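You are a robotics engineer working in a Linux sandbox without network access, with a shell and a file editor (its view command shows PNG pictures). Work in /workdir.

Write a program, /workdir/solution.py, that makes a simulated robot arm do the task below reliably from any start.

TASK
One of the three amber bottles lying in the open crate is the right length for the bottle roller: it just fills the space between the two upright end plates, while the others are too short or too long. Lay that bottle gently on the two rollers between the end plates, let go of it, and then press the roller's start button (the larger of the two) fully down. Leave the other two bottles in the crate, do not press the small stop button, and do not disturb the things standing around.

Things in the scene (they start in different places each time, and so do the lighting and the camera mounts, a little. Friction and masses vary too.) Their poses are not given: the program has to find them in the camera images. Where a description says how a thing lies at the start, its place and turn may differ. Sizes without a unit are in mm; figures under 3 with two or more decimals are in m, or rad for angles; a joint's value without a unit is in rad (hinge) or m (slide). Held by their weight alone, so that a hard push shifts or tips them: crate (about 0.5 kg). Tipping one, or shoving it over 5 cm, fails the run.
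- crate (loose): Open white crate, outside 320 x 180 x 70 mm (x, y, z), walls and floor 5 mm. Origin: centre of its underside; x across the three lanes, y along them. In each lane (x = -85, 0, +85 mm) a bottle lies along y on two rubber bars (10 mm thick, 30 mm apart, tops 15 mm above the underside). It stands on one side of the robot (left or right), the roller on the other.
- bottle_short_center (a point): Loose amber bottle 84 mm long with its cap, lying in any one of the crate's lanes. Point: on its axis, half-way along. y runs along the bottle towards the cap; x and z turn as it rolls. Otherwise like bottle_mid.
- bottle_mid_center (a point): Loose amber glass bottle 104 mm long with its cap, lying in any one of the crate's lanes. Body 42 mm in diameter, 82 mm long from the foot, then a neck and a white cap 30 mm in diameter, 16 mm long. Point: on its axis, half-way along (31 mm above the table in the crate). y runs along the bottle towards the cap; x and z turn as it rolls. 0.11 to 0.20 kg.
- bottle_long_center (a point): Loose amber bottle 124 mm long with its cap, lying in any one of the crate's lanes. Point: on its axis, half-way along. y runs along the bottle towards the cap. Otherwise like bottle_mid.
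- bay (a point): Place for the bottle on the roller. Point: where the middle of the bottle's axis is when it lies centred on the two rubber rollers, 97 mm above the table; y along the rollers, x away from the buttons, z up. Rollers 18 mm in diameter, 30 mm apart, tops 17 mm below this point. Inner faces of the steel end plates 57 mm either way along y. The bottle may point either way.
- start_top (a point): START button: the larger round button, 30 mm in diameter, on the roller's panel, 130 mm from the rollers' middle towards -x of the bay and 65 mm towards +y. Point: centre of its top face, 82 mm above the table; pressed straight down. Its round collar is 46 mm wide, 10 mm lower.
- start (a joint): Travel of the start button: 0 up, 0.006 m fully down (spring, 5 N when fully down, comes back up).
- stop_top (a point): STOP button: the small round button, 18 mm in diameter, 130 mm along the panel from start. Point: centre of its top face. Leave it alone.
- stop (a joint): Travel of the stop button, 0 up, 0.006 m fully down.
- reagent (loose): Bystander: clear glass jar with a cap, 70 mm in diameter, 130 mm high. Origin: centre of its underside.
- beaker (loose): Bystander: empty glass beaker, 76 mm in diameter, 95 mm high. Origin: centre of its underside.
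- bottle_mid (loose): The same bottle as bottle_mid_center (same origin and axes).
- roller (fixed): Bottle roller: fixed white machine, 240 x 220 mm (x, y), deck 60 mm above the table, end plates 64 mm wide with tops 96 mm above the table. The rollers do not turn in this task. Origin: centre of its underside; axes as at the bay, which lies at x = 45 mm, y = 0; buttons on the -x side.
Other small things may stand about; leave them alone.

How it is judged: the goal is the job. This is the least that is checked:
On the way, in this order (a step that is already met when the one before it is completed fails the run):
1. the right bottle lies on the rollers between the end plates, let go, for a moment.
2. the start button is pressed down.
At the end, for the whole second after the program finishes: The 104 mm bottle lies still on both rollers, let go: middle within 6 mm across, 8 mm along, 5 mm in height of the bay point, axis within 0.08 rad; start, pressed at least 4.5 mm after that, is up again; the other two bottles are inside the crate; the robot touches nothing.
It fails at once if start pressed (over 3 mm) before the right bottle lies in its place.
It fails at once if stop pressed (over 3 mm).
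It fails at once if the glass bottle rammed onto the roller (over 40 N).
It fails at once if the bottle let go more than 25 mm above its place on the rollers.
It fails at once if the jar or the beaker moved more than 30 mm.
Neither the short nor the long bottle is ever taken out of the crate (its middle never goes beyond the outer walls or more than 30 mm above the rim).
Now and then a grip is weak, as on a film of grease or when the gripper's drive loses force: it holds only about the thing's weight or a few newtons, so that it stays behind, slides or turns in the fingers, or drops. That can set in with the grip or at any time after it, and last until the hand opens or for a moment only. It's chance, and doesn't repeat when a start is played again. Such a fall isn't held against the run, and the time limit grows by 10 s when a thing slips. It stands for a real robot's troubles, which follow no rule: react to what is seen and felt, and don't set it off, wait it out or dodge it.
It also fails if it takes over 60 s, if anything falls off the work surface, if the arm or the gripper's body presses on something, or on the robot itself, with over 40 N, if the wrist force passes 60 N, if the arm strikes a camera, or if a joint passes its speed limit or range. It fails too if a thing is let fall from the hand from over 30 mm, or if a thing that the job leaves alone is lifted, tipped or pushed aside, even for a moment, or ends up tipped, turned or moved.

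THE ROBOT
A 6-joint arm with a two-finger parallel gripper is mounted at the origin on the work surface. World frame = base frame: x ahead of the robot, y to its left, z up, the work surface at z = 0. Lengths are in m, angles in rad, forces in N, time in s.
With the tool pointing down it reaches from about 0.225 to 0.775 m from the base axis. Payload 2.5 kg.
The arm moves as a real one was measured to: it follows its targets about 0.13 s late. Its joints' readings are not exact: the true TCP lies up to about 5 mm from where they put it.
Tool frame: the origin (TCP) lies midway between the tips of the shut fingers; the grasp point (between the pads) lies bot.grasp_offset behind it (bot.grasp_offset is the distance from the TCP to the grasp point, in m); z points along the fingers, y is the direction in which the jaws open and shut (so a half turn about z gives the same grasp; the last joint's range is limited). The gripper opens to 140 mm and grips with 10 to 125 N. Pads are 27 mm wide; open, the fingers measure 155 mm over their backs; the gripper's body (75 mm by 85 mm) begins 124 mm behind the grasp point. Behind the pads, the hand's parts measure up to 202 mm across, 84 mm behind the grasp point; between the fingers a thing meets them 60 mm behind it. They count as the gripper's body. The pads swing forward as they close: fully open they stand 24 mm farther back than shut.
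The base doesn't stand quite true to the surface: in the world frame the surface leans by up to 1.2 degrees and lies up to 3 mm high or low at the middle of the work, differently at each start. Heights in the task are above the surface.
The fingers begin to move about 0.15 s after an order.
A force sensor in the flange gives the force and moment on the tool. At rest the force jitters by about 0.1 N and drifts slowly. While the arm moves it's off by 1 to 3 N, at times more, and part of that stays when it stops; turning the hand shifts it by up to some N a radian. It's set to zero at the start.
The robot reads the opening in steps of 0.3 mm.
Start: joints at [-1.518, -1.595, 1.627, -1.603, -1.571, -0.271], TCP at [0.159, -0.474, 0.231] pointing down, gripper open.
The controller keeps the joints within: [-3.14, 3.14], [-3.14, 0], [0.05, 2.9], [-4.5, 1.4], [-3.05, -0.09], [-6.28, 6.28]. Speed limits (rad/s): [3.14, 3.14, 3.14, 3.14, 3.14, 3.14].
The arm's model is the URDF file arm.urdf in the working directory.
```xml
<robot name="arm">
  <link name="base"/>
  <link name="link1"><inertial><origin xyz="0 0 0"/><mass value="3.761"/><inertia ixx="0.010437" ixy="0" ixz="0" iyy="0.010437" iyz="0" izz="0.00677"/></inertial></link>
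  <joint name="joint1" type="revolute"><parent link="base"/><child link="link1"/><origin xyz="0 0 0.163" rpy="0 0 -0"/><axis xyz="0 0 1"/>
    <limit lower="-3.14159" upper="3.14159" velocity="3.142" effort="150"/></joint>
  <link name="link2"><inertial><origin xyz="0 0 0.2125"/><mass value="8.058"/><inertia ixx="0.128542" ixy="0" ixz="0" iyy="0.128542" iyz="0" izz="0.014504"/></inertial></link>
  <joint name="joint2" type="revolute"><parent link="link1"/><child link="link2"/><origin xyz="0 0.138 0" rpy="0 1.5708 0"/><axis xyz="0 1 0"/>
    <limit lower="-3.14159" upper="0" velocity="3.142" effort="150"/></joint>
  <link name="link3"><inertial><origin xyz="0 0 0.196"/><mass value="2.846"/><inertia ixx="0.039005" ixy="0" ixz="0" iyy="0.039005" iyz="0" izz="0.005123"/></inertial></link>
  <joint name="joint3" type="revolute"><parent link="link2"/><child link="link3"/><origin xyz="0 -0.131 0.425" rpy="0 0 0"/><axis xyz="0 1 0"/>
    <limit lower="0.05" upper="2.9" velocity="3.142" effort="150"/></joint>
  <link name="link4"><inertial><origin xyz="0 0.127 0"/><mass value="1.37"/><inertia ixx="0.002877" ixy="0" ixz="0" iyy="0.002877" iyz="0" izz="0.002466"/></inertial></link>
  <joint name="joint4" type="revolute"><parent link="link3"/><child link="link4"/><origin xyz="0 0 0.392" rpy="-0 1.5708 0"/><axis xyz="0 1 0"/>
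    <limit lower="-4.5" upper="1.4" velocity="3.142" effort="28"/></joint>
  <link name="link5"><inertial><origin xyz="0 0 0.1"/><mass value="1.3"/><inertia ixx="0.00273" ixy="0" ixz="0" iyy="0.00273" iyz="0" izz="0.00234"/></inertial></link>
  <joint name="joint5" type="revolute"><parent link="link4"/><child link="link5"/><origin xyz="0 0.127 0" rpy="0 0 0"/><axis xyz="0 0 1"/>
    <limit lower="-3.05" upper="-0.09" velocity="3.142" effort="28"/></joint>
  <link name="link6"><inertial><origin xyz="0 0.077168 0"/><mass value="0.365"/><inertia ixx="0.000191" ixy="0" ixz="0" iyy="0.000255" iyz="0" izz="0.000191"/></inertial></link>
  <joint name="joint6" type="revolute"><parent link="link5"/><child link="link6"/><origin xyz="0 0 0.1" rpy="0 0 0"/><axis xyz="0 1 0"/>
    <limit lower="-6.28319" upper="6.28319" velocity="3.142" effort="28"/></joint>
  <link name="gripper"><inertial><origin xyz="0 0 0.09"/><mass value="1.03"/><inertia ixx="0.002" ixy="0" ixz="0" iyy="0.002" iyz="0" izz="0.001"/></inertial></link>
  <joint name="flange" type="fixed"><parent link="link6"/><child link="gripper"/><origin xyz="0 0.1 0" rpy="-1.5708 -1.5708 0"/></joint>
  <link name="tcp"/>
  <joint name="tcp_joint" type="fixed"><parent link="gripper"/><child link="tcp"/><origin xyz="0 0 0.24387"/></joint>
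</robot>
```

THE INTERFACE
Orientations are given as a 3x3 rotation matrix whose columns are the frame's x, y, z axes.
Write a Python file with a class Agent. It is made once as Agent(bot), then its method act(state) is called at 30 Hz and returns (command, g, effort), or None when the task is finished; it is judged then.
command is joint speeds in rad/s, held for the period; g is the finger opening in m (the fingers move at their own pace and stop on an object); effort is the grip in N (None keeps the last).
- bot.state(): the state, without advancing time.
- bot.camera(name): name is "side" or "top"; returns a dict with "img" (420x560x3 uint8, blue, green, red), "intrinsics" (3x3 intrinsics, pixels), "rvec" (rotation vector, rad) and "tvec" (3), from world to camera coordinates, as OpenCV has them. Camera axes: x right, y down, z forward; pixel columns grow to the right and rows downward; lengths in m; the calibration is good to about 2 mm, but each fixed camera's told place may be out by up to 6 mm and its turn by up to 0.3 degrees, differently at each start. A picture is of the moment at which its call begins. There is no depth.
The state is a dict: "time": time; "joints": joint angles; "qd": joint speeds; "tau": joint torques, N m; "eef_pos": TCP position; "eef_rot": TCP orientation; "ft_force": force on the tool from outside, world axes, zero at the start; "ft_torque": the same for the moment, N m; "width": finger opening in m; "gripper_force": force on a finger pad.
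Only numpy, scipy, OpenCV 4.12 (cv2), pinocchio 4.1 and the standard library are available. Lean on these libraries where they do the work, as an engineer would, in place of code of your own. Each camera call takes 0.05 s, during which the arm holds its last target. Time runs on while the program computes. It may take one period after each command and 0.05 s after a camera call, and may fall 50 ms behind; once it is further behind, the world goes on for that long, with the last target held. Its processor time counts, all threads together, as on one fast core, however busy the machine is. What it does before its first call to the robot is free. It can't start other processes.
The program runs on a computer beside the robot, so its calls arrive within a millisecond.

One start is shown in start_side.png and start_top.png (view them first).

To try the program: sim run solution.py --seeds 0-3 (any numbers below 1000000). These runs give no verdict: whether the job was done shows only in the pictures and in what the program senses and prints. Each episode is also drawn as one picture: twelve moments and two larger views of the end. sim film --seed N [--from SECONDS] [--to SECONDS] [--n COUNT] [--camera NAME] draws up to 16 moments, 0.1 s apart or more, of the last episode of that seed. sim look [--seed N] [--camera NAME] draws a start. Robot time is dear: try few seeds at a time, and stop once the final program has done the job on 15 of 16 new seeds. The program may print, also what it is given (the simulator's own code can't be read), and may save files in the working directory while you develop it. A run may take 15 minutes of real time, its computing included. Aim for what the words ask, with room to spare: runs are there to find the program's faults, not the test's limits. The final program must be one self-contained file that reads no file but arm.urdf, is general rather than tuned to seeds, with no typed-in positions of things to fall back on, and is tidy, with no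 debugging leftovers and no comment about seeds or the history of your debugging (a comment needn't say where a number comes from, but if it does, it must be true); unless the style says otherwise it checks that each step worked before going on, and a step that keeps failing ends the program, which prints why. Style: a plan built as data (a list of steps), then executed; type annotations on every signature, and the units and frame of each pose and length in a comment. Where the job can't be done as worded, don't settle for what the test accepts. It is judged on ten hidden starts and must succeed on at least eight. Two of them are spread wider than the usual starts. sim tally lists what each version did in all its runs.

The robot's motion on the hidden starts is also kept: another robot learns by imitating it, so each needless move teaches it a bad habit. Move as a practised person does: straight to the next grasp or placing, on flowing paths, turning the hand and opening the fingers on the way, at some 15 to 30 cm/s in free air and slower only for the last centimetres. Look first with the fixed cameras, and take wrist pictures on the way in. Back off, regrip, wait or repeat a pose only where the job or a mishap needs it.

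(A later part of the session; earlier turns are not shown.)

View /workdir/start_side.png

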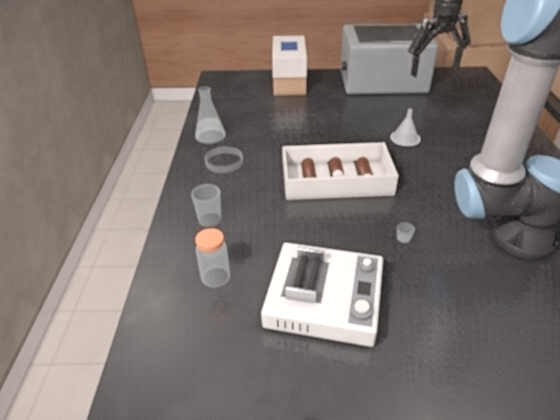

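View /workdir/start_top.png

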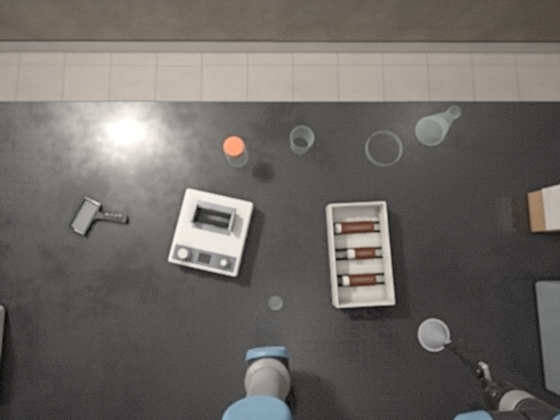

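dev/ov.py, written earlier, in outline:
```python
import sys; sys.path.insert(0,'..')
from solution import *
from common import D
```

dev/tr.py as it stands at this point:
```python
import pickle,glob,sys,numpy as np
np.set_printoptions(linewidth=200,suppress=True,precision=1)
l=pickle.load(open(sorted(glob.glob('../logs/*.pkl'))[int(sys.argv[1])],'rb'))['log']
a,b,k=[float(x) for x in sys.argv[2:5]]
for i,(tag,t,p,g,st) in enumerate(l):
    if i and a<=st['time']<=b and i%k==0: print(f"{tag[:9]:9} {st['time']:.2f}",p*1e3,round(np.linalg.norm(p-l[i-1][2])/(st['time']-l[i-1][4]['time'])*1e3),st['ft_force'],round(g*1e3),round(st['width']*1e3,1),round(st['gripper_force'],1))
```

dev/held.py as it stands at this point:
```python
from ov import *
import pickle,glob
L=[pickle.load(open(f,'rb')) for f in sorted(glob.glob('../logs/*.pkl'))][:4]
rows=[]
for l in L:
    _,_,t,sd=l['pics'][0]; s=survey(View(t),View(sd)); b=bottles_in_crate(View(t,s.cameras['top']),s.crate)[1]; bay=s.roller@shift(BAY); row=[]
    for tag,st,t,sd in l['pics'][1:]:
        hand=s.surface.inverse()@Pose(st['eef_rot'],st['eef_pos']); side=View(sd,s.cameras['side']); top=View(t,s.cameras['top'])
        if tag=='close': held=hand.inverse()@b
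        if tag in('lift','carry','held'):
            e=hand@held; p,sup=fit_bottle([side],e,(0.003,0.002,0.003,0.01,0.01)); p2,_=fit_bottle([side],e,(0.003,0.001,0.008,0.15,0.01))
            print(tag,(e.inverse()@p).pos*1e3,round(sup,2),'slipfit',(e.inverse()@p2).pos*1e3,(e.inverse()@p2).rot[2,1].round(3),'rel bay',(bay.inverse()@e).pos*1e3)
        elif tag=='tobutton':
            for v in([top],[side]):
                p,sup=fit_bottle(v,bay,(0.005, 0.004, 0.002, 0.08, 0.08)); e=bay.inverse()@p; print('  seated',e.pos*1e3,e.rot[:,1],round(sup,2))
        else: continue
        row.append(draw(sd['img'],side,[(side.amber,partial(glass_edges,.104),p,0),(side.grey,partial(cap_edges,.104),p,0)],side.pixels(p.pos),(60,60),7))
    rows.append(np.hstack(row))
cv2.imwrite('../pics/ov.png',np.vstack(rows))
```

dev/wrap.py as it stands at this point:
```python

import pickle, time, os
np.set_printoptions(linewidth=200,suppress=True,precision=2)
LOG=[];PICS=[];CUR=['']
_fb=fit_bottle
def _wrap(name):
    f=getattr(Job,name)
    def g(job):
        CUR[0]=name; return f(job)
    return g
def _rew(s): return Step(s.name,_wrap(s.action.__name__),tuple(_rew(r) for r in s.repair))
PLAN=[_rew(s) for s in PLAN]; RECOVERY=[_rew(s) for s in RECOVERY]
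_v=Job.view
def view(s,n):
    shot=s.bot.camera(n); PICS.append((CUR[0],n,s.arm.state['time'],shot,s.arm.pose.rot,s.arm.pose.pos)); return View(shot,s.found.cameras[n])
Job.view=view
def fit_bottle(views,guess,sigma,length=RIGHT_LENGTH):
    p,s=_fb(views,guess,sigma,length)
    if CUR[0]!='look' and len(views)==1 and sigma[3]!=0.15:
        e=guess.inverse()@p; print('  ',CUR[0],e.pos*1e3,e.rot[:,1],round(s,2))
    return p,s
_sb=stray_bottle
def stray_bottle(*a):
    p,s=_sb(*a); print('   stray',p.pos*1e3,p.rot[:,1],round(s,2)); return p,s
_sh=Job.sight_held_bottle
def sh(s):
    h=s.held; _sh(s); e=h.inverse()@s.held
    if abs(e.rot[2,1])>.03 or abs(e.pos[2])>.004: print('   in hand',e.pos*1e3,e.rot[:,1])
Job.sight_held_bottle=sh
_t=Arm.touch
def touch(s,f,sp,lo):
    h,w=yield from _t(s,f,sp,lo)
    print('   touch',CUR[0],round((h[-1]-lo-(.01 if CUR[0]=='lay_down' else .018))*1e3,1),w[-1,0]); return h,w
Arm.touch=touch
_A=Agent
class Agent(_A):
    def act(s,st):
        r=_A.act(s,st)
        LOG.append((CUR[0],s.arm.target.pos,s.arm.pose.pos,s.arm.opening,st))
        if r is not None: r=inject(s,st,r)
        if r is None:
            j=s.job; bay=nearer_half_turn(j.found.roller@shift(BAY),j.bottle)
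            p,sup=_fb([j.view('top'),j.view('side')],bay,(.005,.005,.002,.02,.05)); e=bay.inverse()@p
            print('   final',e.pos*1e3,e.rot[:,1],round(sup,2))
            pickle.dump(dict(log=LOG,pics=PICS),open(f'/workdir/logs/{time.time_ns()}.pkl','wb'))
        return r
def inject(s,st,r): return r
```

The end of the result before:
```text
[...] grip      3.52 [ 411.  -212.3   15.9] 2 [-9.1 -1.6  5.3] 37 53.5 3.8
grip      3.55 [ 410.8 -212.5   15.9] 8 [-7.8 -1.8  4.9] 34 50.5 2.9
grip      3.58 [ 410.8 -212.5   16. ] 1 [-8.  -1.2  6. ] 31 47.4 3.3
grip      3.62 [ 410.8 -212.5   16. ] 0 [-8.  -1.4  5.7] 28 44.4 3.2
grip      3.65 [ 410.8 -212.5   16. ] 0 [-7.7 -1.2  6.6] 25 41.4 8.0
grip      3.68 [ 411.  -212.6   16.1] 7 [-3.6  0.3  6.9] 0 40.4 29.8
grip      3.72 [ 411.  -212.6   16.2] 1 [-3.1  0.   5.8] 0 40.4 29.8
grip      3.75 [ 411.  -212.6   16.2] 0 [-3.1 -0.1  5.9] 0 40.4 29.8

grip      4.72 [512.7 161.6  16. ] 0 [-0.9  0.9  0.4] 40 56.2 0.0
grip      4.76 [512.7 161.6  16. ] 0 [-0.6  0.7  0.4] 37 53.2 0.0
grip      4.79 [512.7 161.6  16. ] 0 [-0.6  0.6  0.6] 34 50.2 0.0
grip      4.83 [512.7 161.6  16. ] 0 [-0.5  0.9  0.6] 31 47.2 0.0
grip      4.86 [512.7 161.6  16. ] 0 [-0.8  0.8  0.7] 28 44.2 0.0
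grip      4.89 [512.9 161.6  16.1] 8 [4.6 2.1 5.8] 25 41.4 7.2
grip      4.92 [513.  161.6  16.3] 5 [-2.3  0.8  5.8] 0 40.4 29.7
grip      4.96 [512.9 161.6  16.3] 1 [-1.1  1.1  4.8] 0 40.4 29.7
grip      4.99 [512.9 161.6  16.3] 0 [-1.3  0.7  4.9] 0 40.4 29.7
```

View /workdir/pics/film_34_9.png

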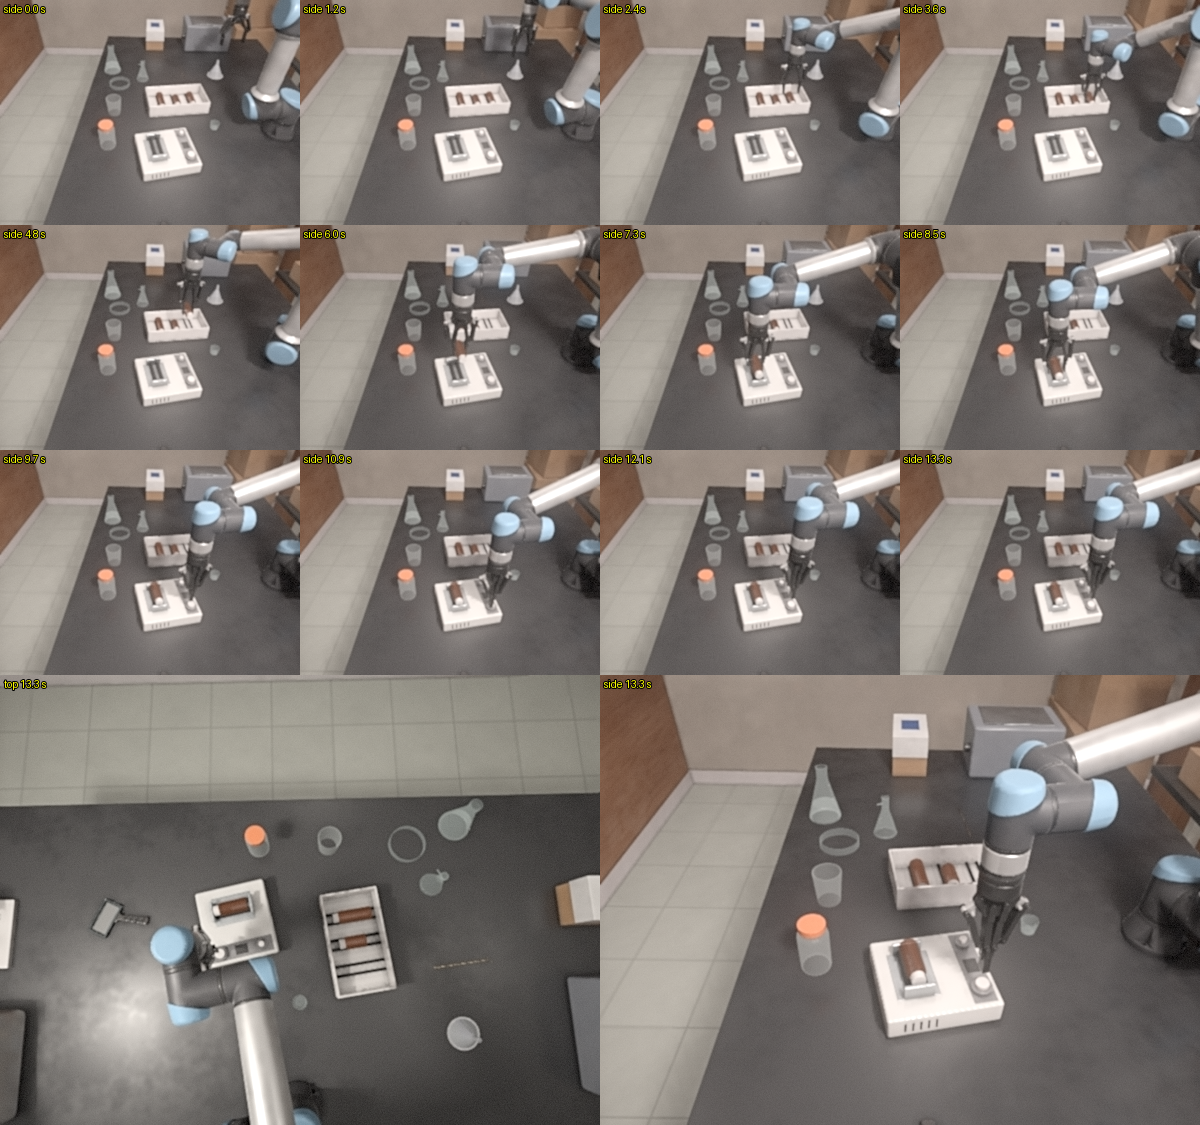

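```bash
cd /workdir; cat > dev/inj.py <<'E'

T={}
def inject(s,st,r):
    u,g,e=r; j=s.job; t=st['time']
    if CUR[0]=='carry': T.setdefault('c',t); T.setdefault('p',s.arm.pose.pos)
    if MODE=='stay' and 'c' in T and t-T['c']<0.35: g=0.047
    if MODE=='drop' and 'c' in T:
        tot=np.linalg.norm((j.found.roller.apply(BAY)-T['p'])[:2])
        if np.linalg.norm((s.arm.pose.pos-T['p'])[:2])>ARG*tot-0.04 and s.arm.pose.pos[2]>.06: T.setdefault('d',t)
        if 'd' in T and t-T['d']<0.2: g=0.048
    if MODE=='plate' and 'b' not in T and CUR[0]=='grip': T['b']=1; j.bay_shift=ARG
    return u,g,e
if MODE=='turn':
    _cg=choose_grasp
    def choose_grasp(b,bx):
        h,o=_cg(b,bx)
        if 'h' in T: return h,o
        T['h']=h; piv=shift([0,0,-.015])
        return (h@piv@Pose(turn(ARG*EY),np.zeros(3))@piv.inverse()).raised(.006),o
    _ca=Job.carry
    def carry(j):
        if 'k' not in T: T['k']=1; j.held=T['h'].inverse()@j.bottle
        return _ca(j)
    Job.carry=carry
    PLAN=[_rew(Step(s.name,getattr(Job,n),s.repair and (BACK_OFF,))) if n=='carry' else s for s,n in zip(PLAN,['','','','carry']+['']*9)]
E
cat > dev/go.sh <<'E'
#!/bin/bash
cd /workdir; (cat solution.py dev/wrap.py; echo "MODE,ARG='$1',$2"; cat dev/inj.py) > dev/run.py; echo "== $*"; sim run dev/run.py --seeds $3 | grep -v -e printed -e '^[0-9] run'
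E
chmod +x dev/go.sh; dev/go.sh stay 0 10; dev/go.sh plate 0.009 11;  dev/go.sh plate -0.008 12; dev/go.sh turn 0.35 13; dev/go.sh drop 0.5 14-15
```

```text
== stay 0 10
seed 10: ran (17.41 s, 0.29 s of it while the program computed)
  peaks (forces smoothed over 0.04 s; joint_speed as a share of its limit): {'wrist_N': 15.68, 'joint_speed': 0.3}
    5.5 s, carry it to the roller: the bottle slipped out of the fingers
       find_again [-0.91  1.83 -0.27] [ 0.01  1.   -0.  ] 0.85
       lay_down [ 1.31 -0.07 -0.1 ] [ 0.  1. -0.] 0.81
       touch lay_down 0.5 [-2.81  1.98  8.06]
       check_seated [0.22 0.03 0.2 ] [-0.01  1.   -0.01] 0.84
       touch press_start -2.2 [-3.41  2.27 11.17]
    Done: the bottle lies on the rollers and START has been pressed.
       final [-0.24 -1.9  -1.32] [-0.01  1.   -0.01] 0.91
seed 10 drawn, picture: /workdir/pics/film_35_10.png
== plate 0.009 11
seed 11: ran (16.83 s, 0.33 s of it while the program computed)
  peaks (forces smoothed over 0.04 s; joint_speed as a share of its limit): {'wrist_N': 18.28, 'joint_speed': 0.34}
       lay_down [ 0.52  0.74 -1.69] [-0.    1.   -0.01] 0.84
       touch lay_down 11.6 [-0.72 -0.65  6.25]
    7.8 s, lay it on the rollers: the bottle came down on an end plate
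       lay_down [ 1.03  0.07 -0.31] [-0.  1. -0.] 0.96
       touch lay_down 10.7 [-0.36 -1.1   4.11]
    9.1 s, lay it on the rollers: the bottle came down on an end plate
       lay_down [-0.28 -0.02  0.03] [ 0.  1. -0.] 0.9
       touch lay_down -0.1 [-0.84  1.65  5.18]
       check_seated [-1.2  -0.09  0.13] [ 0.03  1.   -0.05] 0.74
       touch press_start -7.7 [-4.32  1.95 13.67]
    Done: the bottle lies on the rollers and START has been pressed.
       final [-0.98 -0.51 -0.54] [ 0.02  1.   -0.02] 0.89
seed 11 drawn, picture: /workdir/pics/film_36_11.png
== plate -0.008 12
seed 12: ran (14.07 s, 0.33 s of it while the program computed)
  peaks (forces smoothed over 0.04 s; joint_speed as a share of its limit): {'wrist_N': 13.43, 'joint_speed': 0.34}
       lay_down [-0.1   1.45 -3.  ] [-0.  1. -0.] 0.8
       touch lay_down 19.0 [-0.63  1.12  6.43]
    7.1 s, lay it on the rollers: the bottle came down on an end plate
       lay_down [-0.06 -0.07 -0.09] [-0.  1. -0.] 0.8
       touch lay_down 0.6 [-0.59 -0.41  4.39]
       check_seated [ 0.83 -2.5   0.67] [ 0.01  1.   -0.01] 0.82
       touch press_start -2.1 [-2.6 -0.7  9.8]
    Done: the bottle lies on the rollers and START has been pressed.
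       final [ 0.38 -4.15 -1.08] [ 0.01  1.   -0.  ] 0.83
seed 12 drawn, picture: /workdir/pics/film_37_12.png
== turn 0.35 13
seed 13: ran (13.87 s, 0.31 s of it while the program computed)
  peaks (forces smoothed over 0.04 s; joint_speed as a share of its limit): {'wrist_N': 14.84, 'joint_speed': 0.34}
       lay_down [ 0.47 -2.82  5.87] [-0.  1.  0.] 0.45
       in hand [ 0.66  2.45 -4.41] [-0.    0.94  0.33]
       touch lay_down 0.6 [0.43 0.32 5.13]
       check_seated [-0.77 -1.31  0.3 ] [ 0.02  1.   -0.03] 0.76
       touch press_start -3.6 [-4.62 -1.51 11.77]
    Done: the bottle lies on the rollers and START has been pressed.
       final [-0.79 -0.61 -0.08] [ 0.    1.   -0.01] 0.77
seed 13 drawn, picture: /workdir/pics/film_38_13.png
== drop 0.5 14-15
seed 14: ran (36.96 s, 0.61 s of it while the program computed)
  peaks (forces smoothed over 0.04 s; joint_speed as a share of its limit): {'wrist_N': 7.56, 'joint_speed': 0.25}
    5.9 s, carry it to the roller: the bottle slipped out of the fingers
       stray [527.47  21.85  77.53] [ 0.04 -0.98  0.18] 0.6
    13.2 s, grip it: the fingers closed to 0.000 m, not on the bottle
       find_again [-0.35  0.58  0.17] [-0.  1.  0.] 0.32
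       stray [527.83  18.93  74.05] [ 0.04 -0.96  0.29] 0.59
    20.7 s, grip it: the fingers closed to 0.000 m, not on the bottle
       find_again [-0.62  0.81  0.12] [0. 1. 0.] 0.4
       stray [526.68  23.46  79.31] [ 0.04 -0.99  0.1 ] 0.58
    28.1 s, grip it: the fingers closed to 0.000 m, not on the bottle
       find_again [-0.46 -1.04 -0.02] [0. 1. 0.] 0.22
       stray [527.5   19.04  74.71] [ 0.05 -0.96  0.28] 0.59
    35.6 s, grip it: the fingers closed to 0.000 m, not on the bottle
    Giving up: 'grip it' failed 4 times.
       final [-0.86  4.79  0.39] [-0.01  1.   -0.  ] 0.16
seed 15: ran (30.4 s, 0.37 s of it while the program computed)
  peaks (forces smoothed over 0.04 s; joint_speed as a share of its limit): {'wrist_N': 15.39, 'joint_speed': 0.38}
    7.0 s, carry it to the roller: the bottle slipped out of the fingers
       stray [704.08 -47.54  19.75] [ 0.1   0.99 -0.01] 0.91
    14.1 s, reach for the bottle: the hand ran into something
       find_again [ 0.23 -0.56  0.07] [ 0.01  1.   -0.  ] 0.88
    17.4 s, reach for the bottle: the hand ran into something
       find_again [-0.57  0.95 -0.21] [-0.  1.  0.] 0.94
       lay_down [ 1.48 -0.41  1.93] [-0.  1. -0.] 0.75
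       touch lay_down 1.8 [0.37 0.84 5.14]
       check_seated [0.81 0.48 0.1 ] [-0.01  1.   -0.02] 0.8
       touch press_start -5.4 [-3.53  1.86 10.97]
    Done: the bottle lies on the rollers and START has been pressed.
       final [ 1.67 -2.99 -1.42] [-0.    1.   -0.02] 0.84
seed 14 drawn, picture: /workdir/pics/film_40_14.png
seed 15 drawn, picture: /workdir/pics/film_40_15.png
```

View /workdir/pics/film_40_14.png

View /workdir/pics/film_40_15.png

```bash
cd /workdir/dev; sim tally | tail -6; python3 tr.py -1 12 17.6 4 | head -45;  python3 tr.py -2 12.5 14.6 2
```

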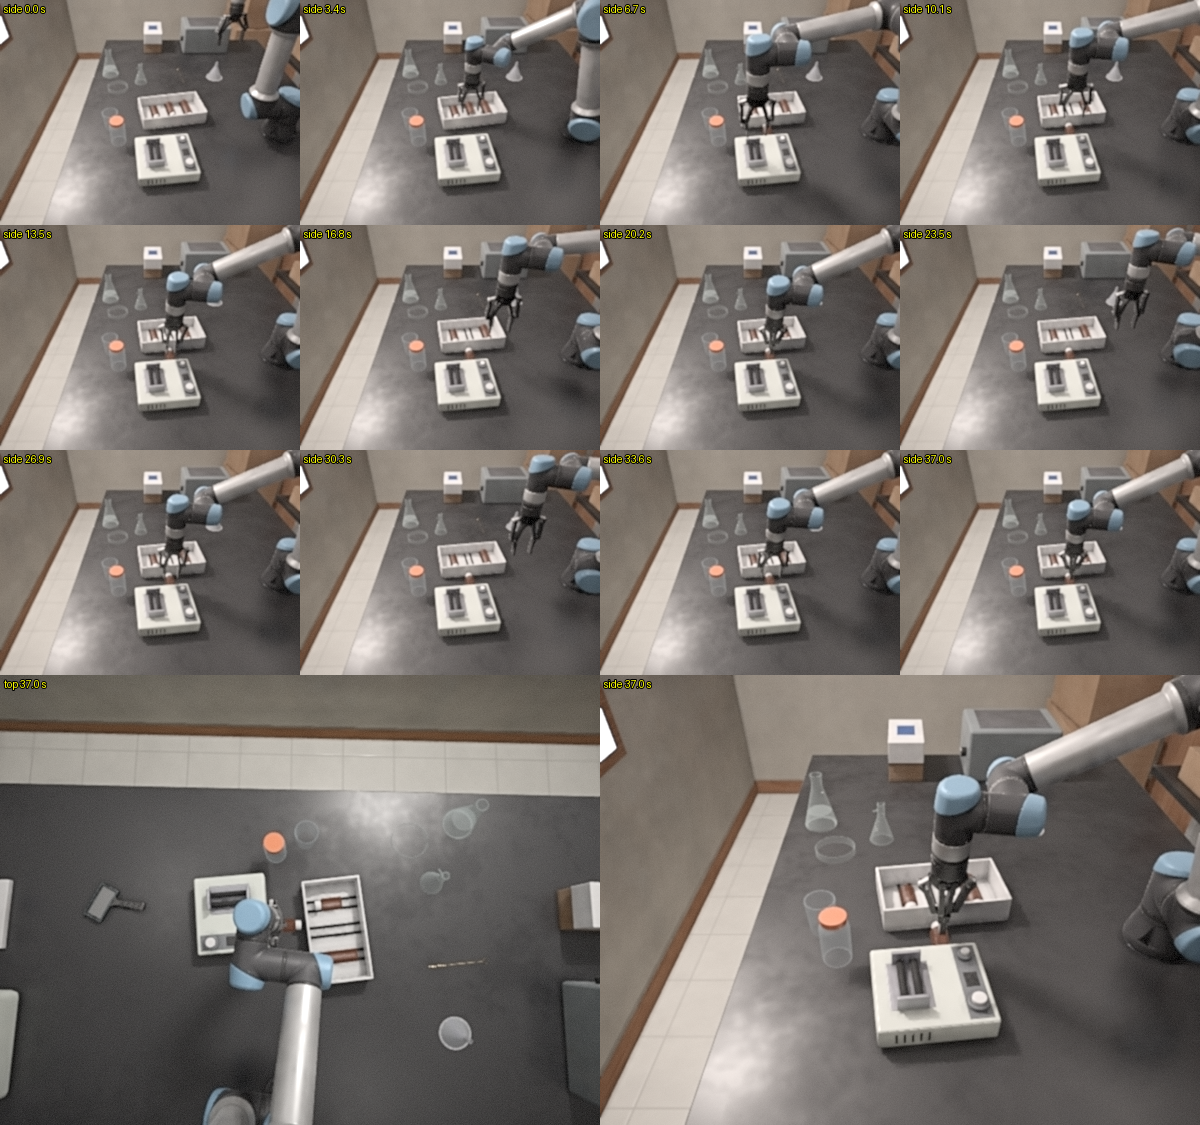

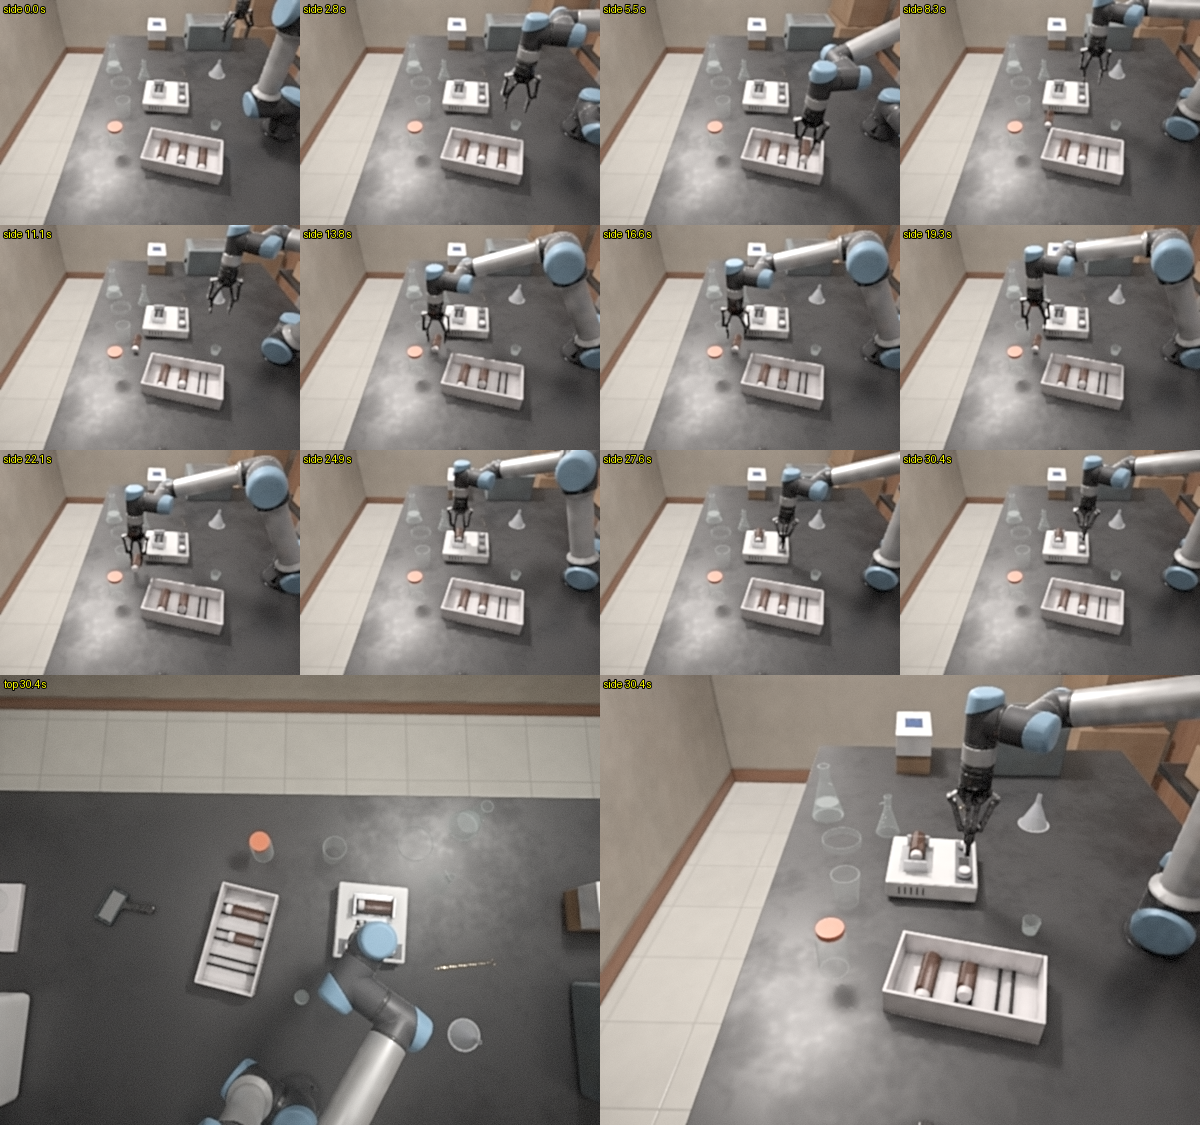

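```text
version 5, dev/run.py: 1 runs, on seeds 10; peak wrist force 16 N, highest fall 0 mm, largest shift of a thing to be left alone 0 mm
version 6, dev/run.py: 1 runs, on seeds 11; peak wrist force 18 N, highest fall 0 mm, largest shift of a thing to be left alone 0 mm
version 7, dev/run.py: 1 runs, on seeds 12; peak wrist force 13 N, highest fall 0 mm, largest shift of a thing to be left alone 0 mm
version 8, dev/run.py: 1 runs, on seeds 13; peak wrist force 15 N, highest fall 0 mm, largest shift of a thing to be left alone 0 mm
version 9, dev/run.py: 2 runs, on seeds 14-15; peak wrist force 15 N, highest fall 120 mm, largest shift of a thing to be left alone 3 mm
The program as it stands hasn't run.
grip      12.10 [527.2  28.3  61.2] 0 [-0.2 -0.   0.3] 31 47.2 0.0
grip      12.23 [527.2  28.3  61.2] 0 [0.1 0.3 0.3] 19 35.4 0.0
grip      12.37 [527.2  28.3  61.2] 0 [ 0.1 -0.2  0.3] 7 23.3 0.0
grip      12.50 [527.2  28.3  61.2] 0 [ 0.  -0.   0.2] 0 11.3 0.0
grip      12.63 [527.2  28.3  61.2] 0 [-0.2 -0.1  0.3] 0 0.5 0.0
grip      12.77 [527.2  28.3  61.2] 0 [-0.2 -0.1  0.5] 0 0.0 0.0
grip      12.90 [527.2  28.3  61.2] 0 [ 0.  -0.   0.3] 0 0.0 0.0
grip      13.03 [527.2  28.3  61.2] 0 [ 0.  -0.   0.3] 0 0.0 0.0
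grip      13.17 [527.2  28.3  61.2] 0 [0.  0.4 0.1] 0 0.0 0.0
find_agai 13.30 [527.2  28.3  61.2] 0 [0.1 0.  0.3] 66 0.0 0.0
find_agai 13.43 [527.2  28.3  61.2] 0 [-0.3  0.2  0.2] 66 10.0 0.0
find_agai 13.57 [527.2  28.3  61.1] 0 [-0.2  0.2  0.2] 66 43.2 0.0
find_agai 13.70 [527.2  28.3  61.2] 0 [-0.   0.   0.2] 66 66.0 0.0
find_agai 13.83 [527.2  28.3  61.2] 0 [0.  0.1 0.4] 66 66.0 0.0
find_agai 14.02 [527.1  28.4  61.2] 3 [-0.2  0.2 -0.2] 66 66.0 0.0
find_agai 14.15 [526.9  28.4  65.4] 60 [ 0.3  0.2 -1.2] 66 66.0 0.0
find_agai 14.28 [527.   28.4  82.6] 173 [ 0.3  0.5 -2.2] 66 66.0 0.0
find_agai 14.42 [527.3  28.3 113.6] 252 [ 0.8  0.3 -0.4] 66 66.0 0.0
find_agai 14.55 [522.6  28.  144. ] 217 [ 0.4 -0.1 -0.4] 66 66.0 0.0
find_agai 14.68 [505.1  27.  166.9] 231 [1.  0.3 0.1] 66 66.0 0.0
find_agai 14.82 [474.5  25.2 182.1] 269 [1.3 0.5 1.2] 66 66.0 0.0
find_agai 14.95 [438.4  23.1 188.8] 279 [-0.2  0.3  1.2] 66 66.0 0.0
find_agai 15.08 [401.1  21.1 190.4] 281 [ 1.4 -0.4  0.8] 66 66.0 0.0
find_agai 15.22 [363.7  19.  190.6] 280 [-0.4  1.   1.2] 66 66.0 0.0
find_agai 15.35 [329.8  17.2 190.6] 227 [-0.9 -0.1 -0.3] 66 66.0 0.0
find_agai 15.48 [308.6  16.3 190.4] 116 [-1.  -0.4  0.5] 66 66.0 0.0
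find_agai 15.62 [301.2  16.1 190.2] 29 [-0.   0.1 -0. ] 66 66.0 0.0
find_agai 15.80 [299.7  16.1 190. ] 2 [0.3 0.1 0. ] 66 66.0 0.0
reach     15.93 [299.6  16.1 190. ] 0 [0.1 0.1 0. ] 76 66.0 0.0
reach     16.25 [300.7  16.1 189.9] 21 [-0.9 -0.   0.3] 76 66.0 0.0
reach     16.38 [310.6  16.4 188.9] 113 [-1.6  0.6 -0.1] 76 76.1 0.0
reach     16.52 [334.8  17.  186.2] 222 [-1.6  0.2 -0.3] 76 76.1 0.0
reach     16.65 [368.7  18.  182.2] 268 [ 0.   0.8 -0.2] 76 76.1 0.0
reach     16.78 [404.1  19.3 177.7] 263 [-0.4  0.2  0.2] 76 76.1 0.0
reach     16.92 [436.1  20.6 172.6] 230 [ 0.1 -0.5  0.9] 76 76.1 0.0
reach     17.05 [463.   21.8 165.9] 196 [-0.6  0.   0.2] 76 76.1 0.0
reach     17.18 [485.1  22.7 157.6] 166 [0.  0.4 0.4] 76 76.1 0.0
reach     17.32 [502.3  23.4 147.6] 140 [-0.8  0.4 -0.3] 76 76.1 0.0
reach     17.45 [514.7  23.9 136.1] 119 [0.3 0.  0.6] 76 76.1 0.0
reach     17.58 [522.4  24.2 124.1] 101 [-0.4 -0.4  0. ] 76 76.1 0.0
reach     12.53 [680.  -57.1 138.6] 191 [ 1.3 -0.7  1.1] 76 76.1 0.0
reach     12.60 [689.  -56.6 130.8] 174 [ 0.4 -0.6  0.4] 76 76.1 0.0
reach     12.67 [695.6 -56.1 122.2] 159 [ 1.3 -0.1  0.5] 76 76.1 0.0
reach     12.73 [699.8 -55.8 113.2] 146 [ 2.  -0.1  1. ] 76 76.1 0.0
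reach     12.80 [701.9 -55.7 104.3] 132 [ 0.9 -0.1  0.3] 76 76.1 0.0
reach     12.87 [702.8 -55.6  95.9] 125 [ 1.2 -0.1  0.1] 76 76.1 0.0
reach     12.93 [703.1 -55.6  88. ] 116 [ 1.3 -0.5  0.6] 76 76.1 0.0
reach     13.00 [703.2 -55.6  80.8] 107 [ 1.2 -0.7  0.4] 76 76.1 0.0
reach     13.07 [703.3 -55.5  74.1] 98 [ 0.8 -0.6  0.9] 76 76.1 0.0
reach     13.13 [703.3 -55.6  68. ] 91 [ 0.5 -0.6  1.2] 76 76.1 0.0
reach     13.20 [703.3 -55.6  62.3] 84 [ 0.6 -0.3  1.2] 76 76.1 0.0
reach     13.27 [703.3 -55.5  57. ] 77 [ 0.8 -0.9  0.7] 76 76.1 0.0
reach     13.33 [703.3 -55.5  52.2] 71 [ 0.4 -0.8  0.8] 76 76.1 0.0
reach     13.40 [703.3 -55.6  47.8] 65 [ 0.2 -0.4  0.5] 76 76.1 0.0
reach     13.47 [703.3 -55.5  43.8] 60 [ 0.5 -0.5  0.5] 76 76.1 0.0
reach     13.53 [703.3 -55.5  40. ] 55 [ 0.4 -0.4  0.2] 76 76.1 0.0
reach     13.60 [703.3 -55.5  36.6] 51 [ 0.9 -1.   0.5] 76 76.1 0.0
reach     13.67 [703.3 -55.6  33.4] 47 [ 0.4 -0.1  0.4] 76 76.1 0.0
reach     13.73 [703.3 -55.6  30.5] 43 [ 0.6 -0.4 -0. ] 76 76.1 0.0
reach     13.80 [703.3 -55.5  27.8] 39 [ 0.8 -0.7  1. ] 76 76.1 0.0
reach     13.87 [703.3 -55.5  25.3] 36 [ 0.4 -0.5  0.7] 76 76.1 0.0
reach     13.93 [703.3 -55.5  23. ] 34 [0.5 0.2 1. ] 76 76.1 0.0
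reach     14.00 [703.3 -55.5  20.9] 31 [ 0.3 -0.2  1.1] 76 76.1 0.0
reach     14.07 [703.3 -55.5  19. ] 28 [ 0.7 -0.2  0.7] 76 76.1 0.0
back_off  14.13 [703.7 -55.6  17.8] 17 [-1.   0.8 10.8] 76 76.1 0.0
back_off  14.20 [704.3 -55.7  17.4] 6 [-0.6  0.4 10.4] 76 76.1 0.0
back_off  14.27 [703.7 -55.6  18.3] 20 [ 0.3 -0.3 -0.5] 76 76.1 0.0
back_off  14.33 [703.4 -55.6  21.7] 63 [ 1.2 -0.5 -0.9] 76 76.1 0.0
back_off  14.40 [703.6 -55.6  27.5] 92 [ 0.9 -0.2 -0.2] 76 76.1 0.0
find_agai 14.47 [703.9 -55.6  32.8] 73 [ 0.5 -0.7  0.6] 66 76.1 0.0
find_agai 14.53 [703.9 -55.6  36. ] 38 [ 0.9 -0.6  0.5] 66 76.1 0.0
find_agai 14.60 [703.9 -55.6  37.2] 14 [ 0.7 -0.4  0.1] 66 73.5 0.0
```

```bash
cd /workdir; sed -i "s/pickle.dump(dict(log=LOG,pics=PICS)/pickle.dump(dict(log=LOG,pics=PICS,found=[(p.rot,p.pos) for p in (j.found.surface,j.found.cameras['top'],j.found.cameras['side'],j.found.roller,j.found.crate,j.others[0][0],j.others[1][0])])/" dev/wrap.py; cd dev; python3 - <<'E'
from ov import *
import pickle,glob
l=pickle.load(open(sorted(glob.glob('../logs/*.pkl'))[-1],'rb'))
print([(p[0],p[1],round(p[2],1)) for p in l['pics']])
ims=[]
for p in l['pics'][1:3]:
    v=View(p[3]); ims.append(draw(p[3]['img'],v,[],v.pixels(np.array([.527,.02,.04])),(90,90),9))
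cv2.imwrite('../pics/ov.png',np.hstack(ims))
E
```

View /workdir/pics/ov.png

```text
[('find_again', 'top', 8.2), ('find_again', 'top', 8.4), ('find_again', 'side', 8.4), ('find_again', 'side', 13.9), ('find_again', 'top', 15.7), ('find_again', 'top', 15.9), ('find_again', 'side', 15.9), ('find_again', 'side', 21.4), ('find_again', 'top', 23.2), ('find_again', 'top', 23.4), ('find_again', 'side', 23.4), ('find_again', 'side', 28.8), ('find_again', 'top', 30.6), ('find_again', 'top', 30.8), ('find_again', 'side', 30.8), ('grip', 'top', 35.6), ('grip', 'side', 35.6)]
```

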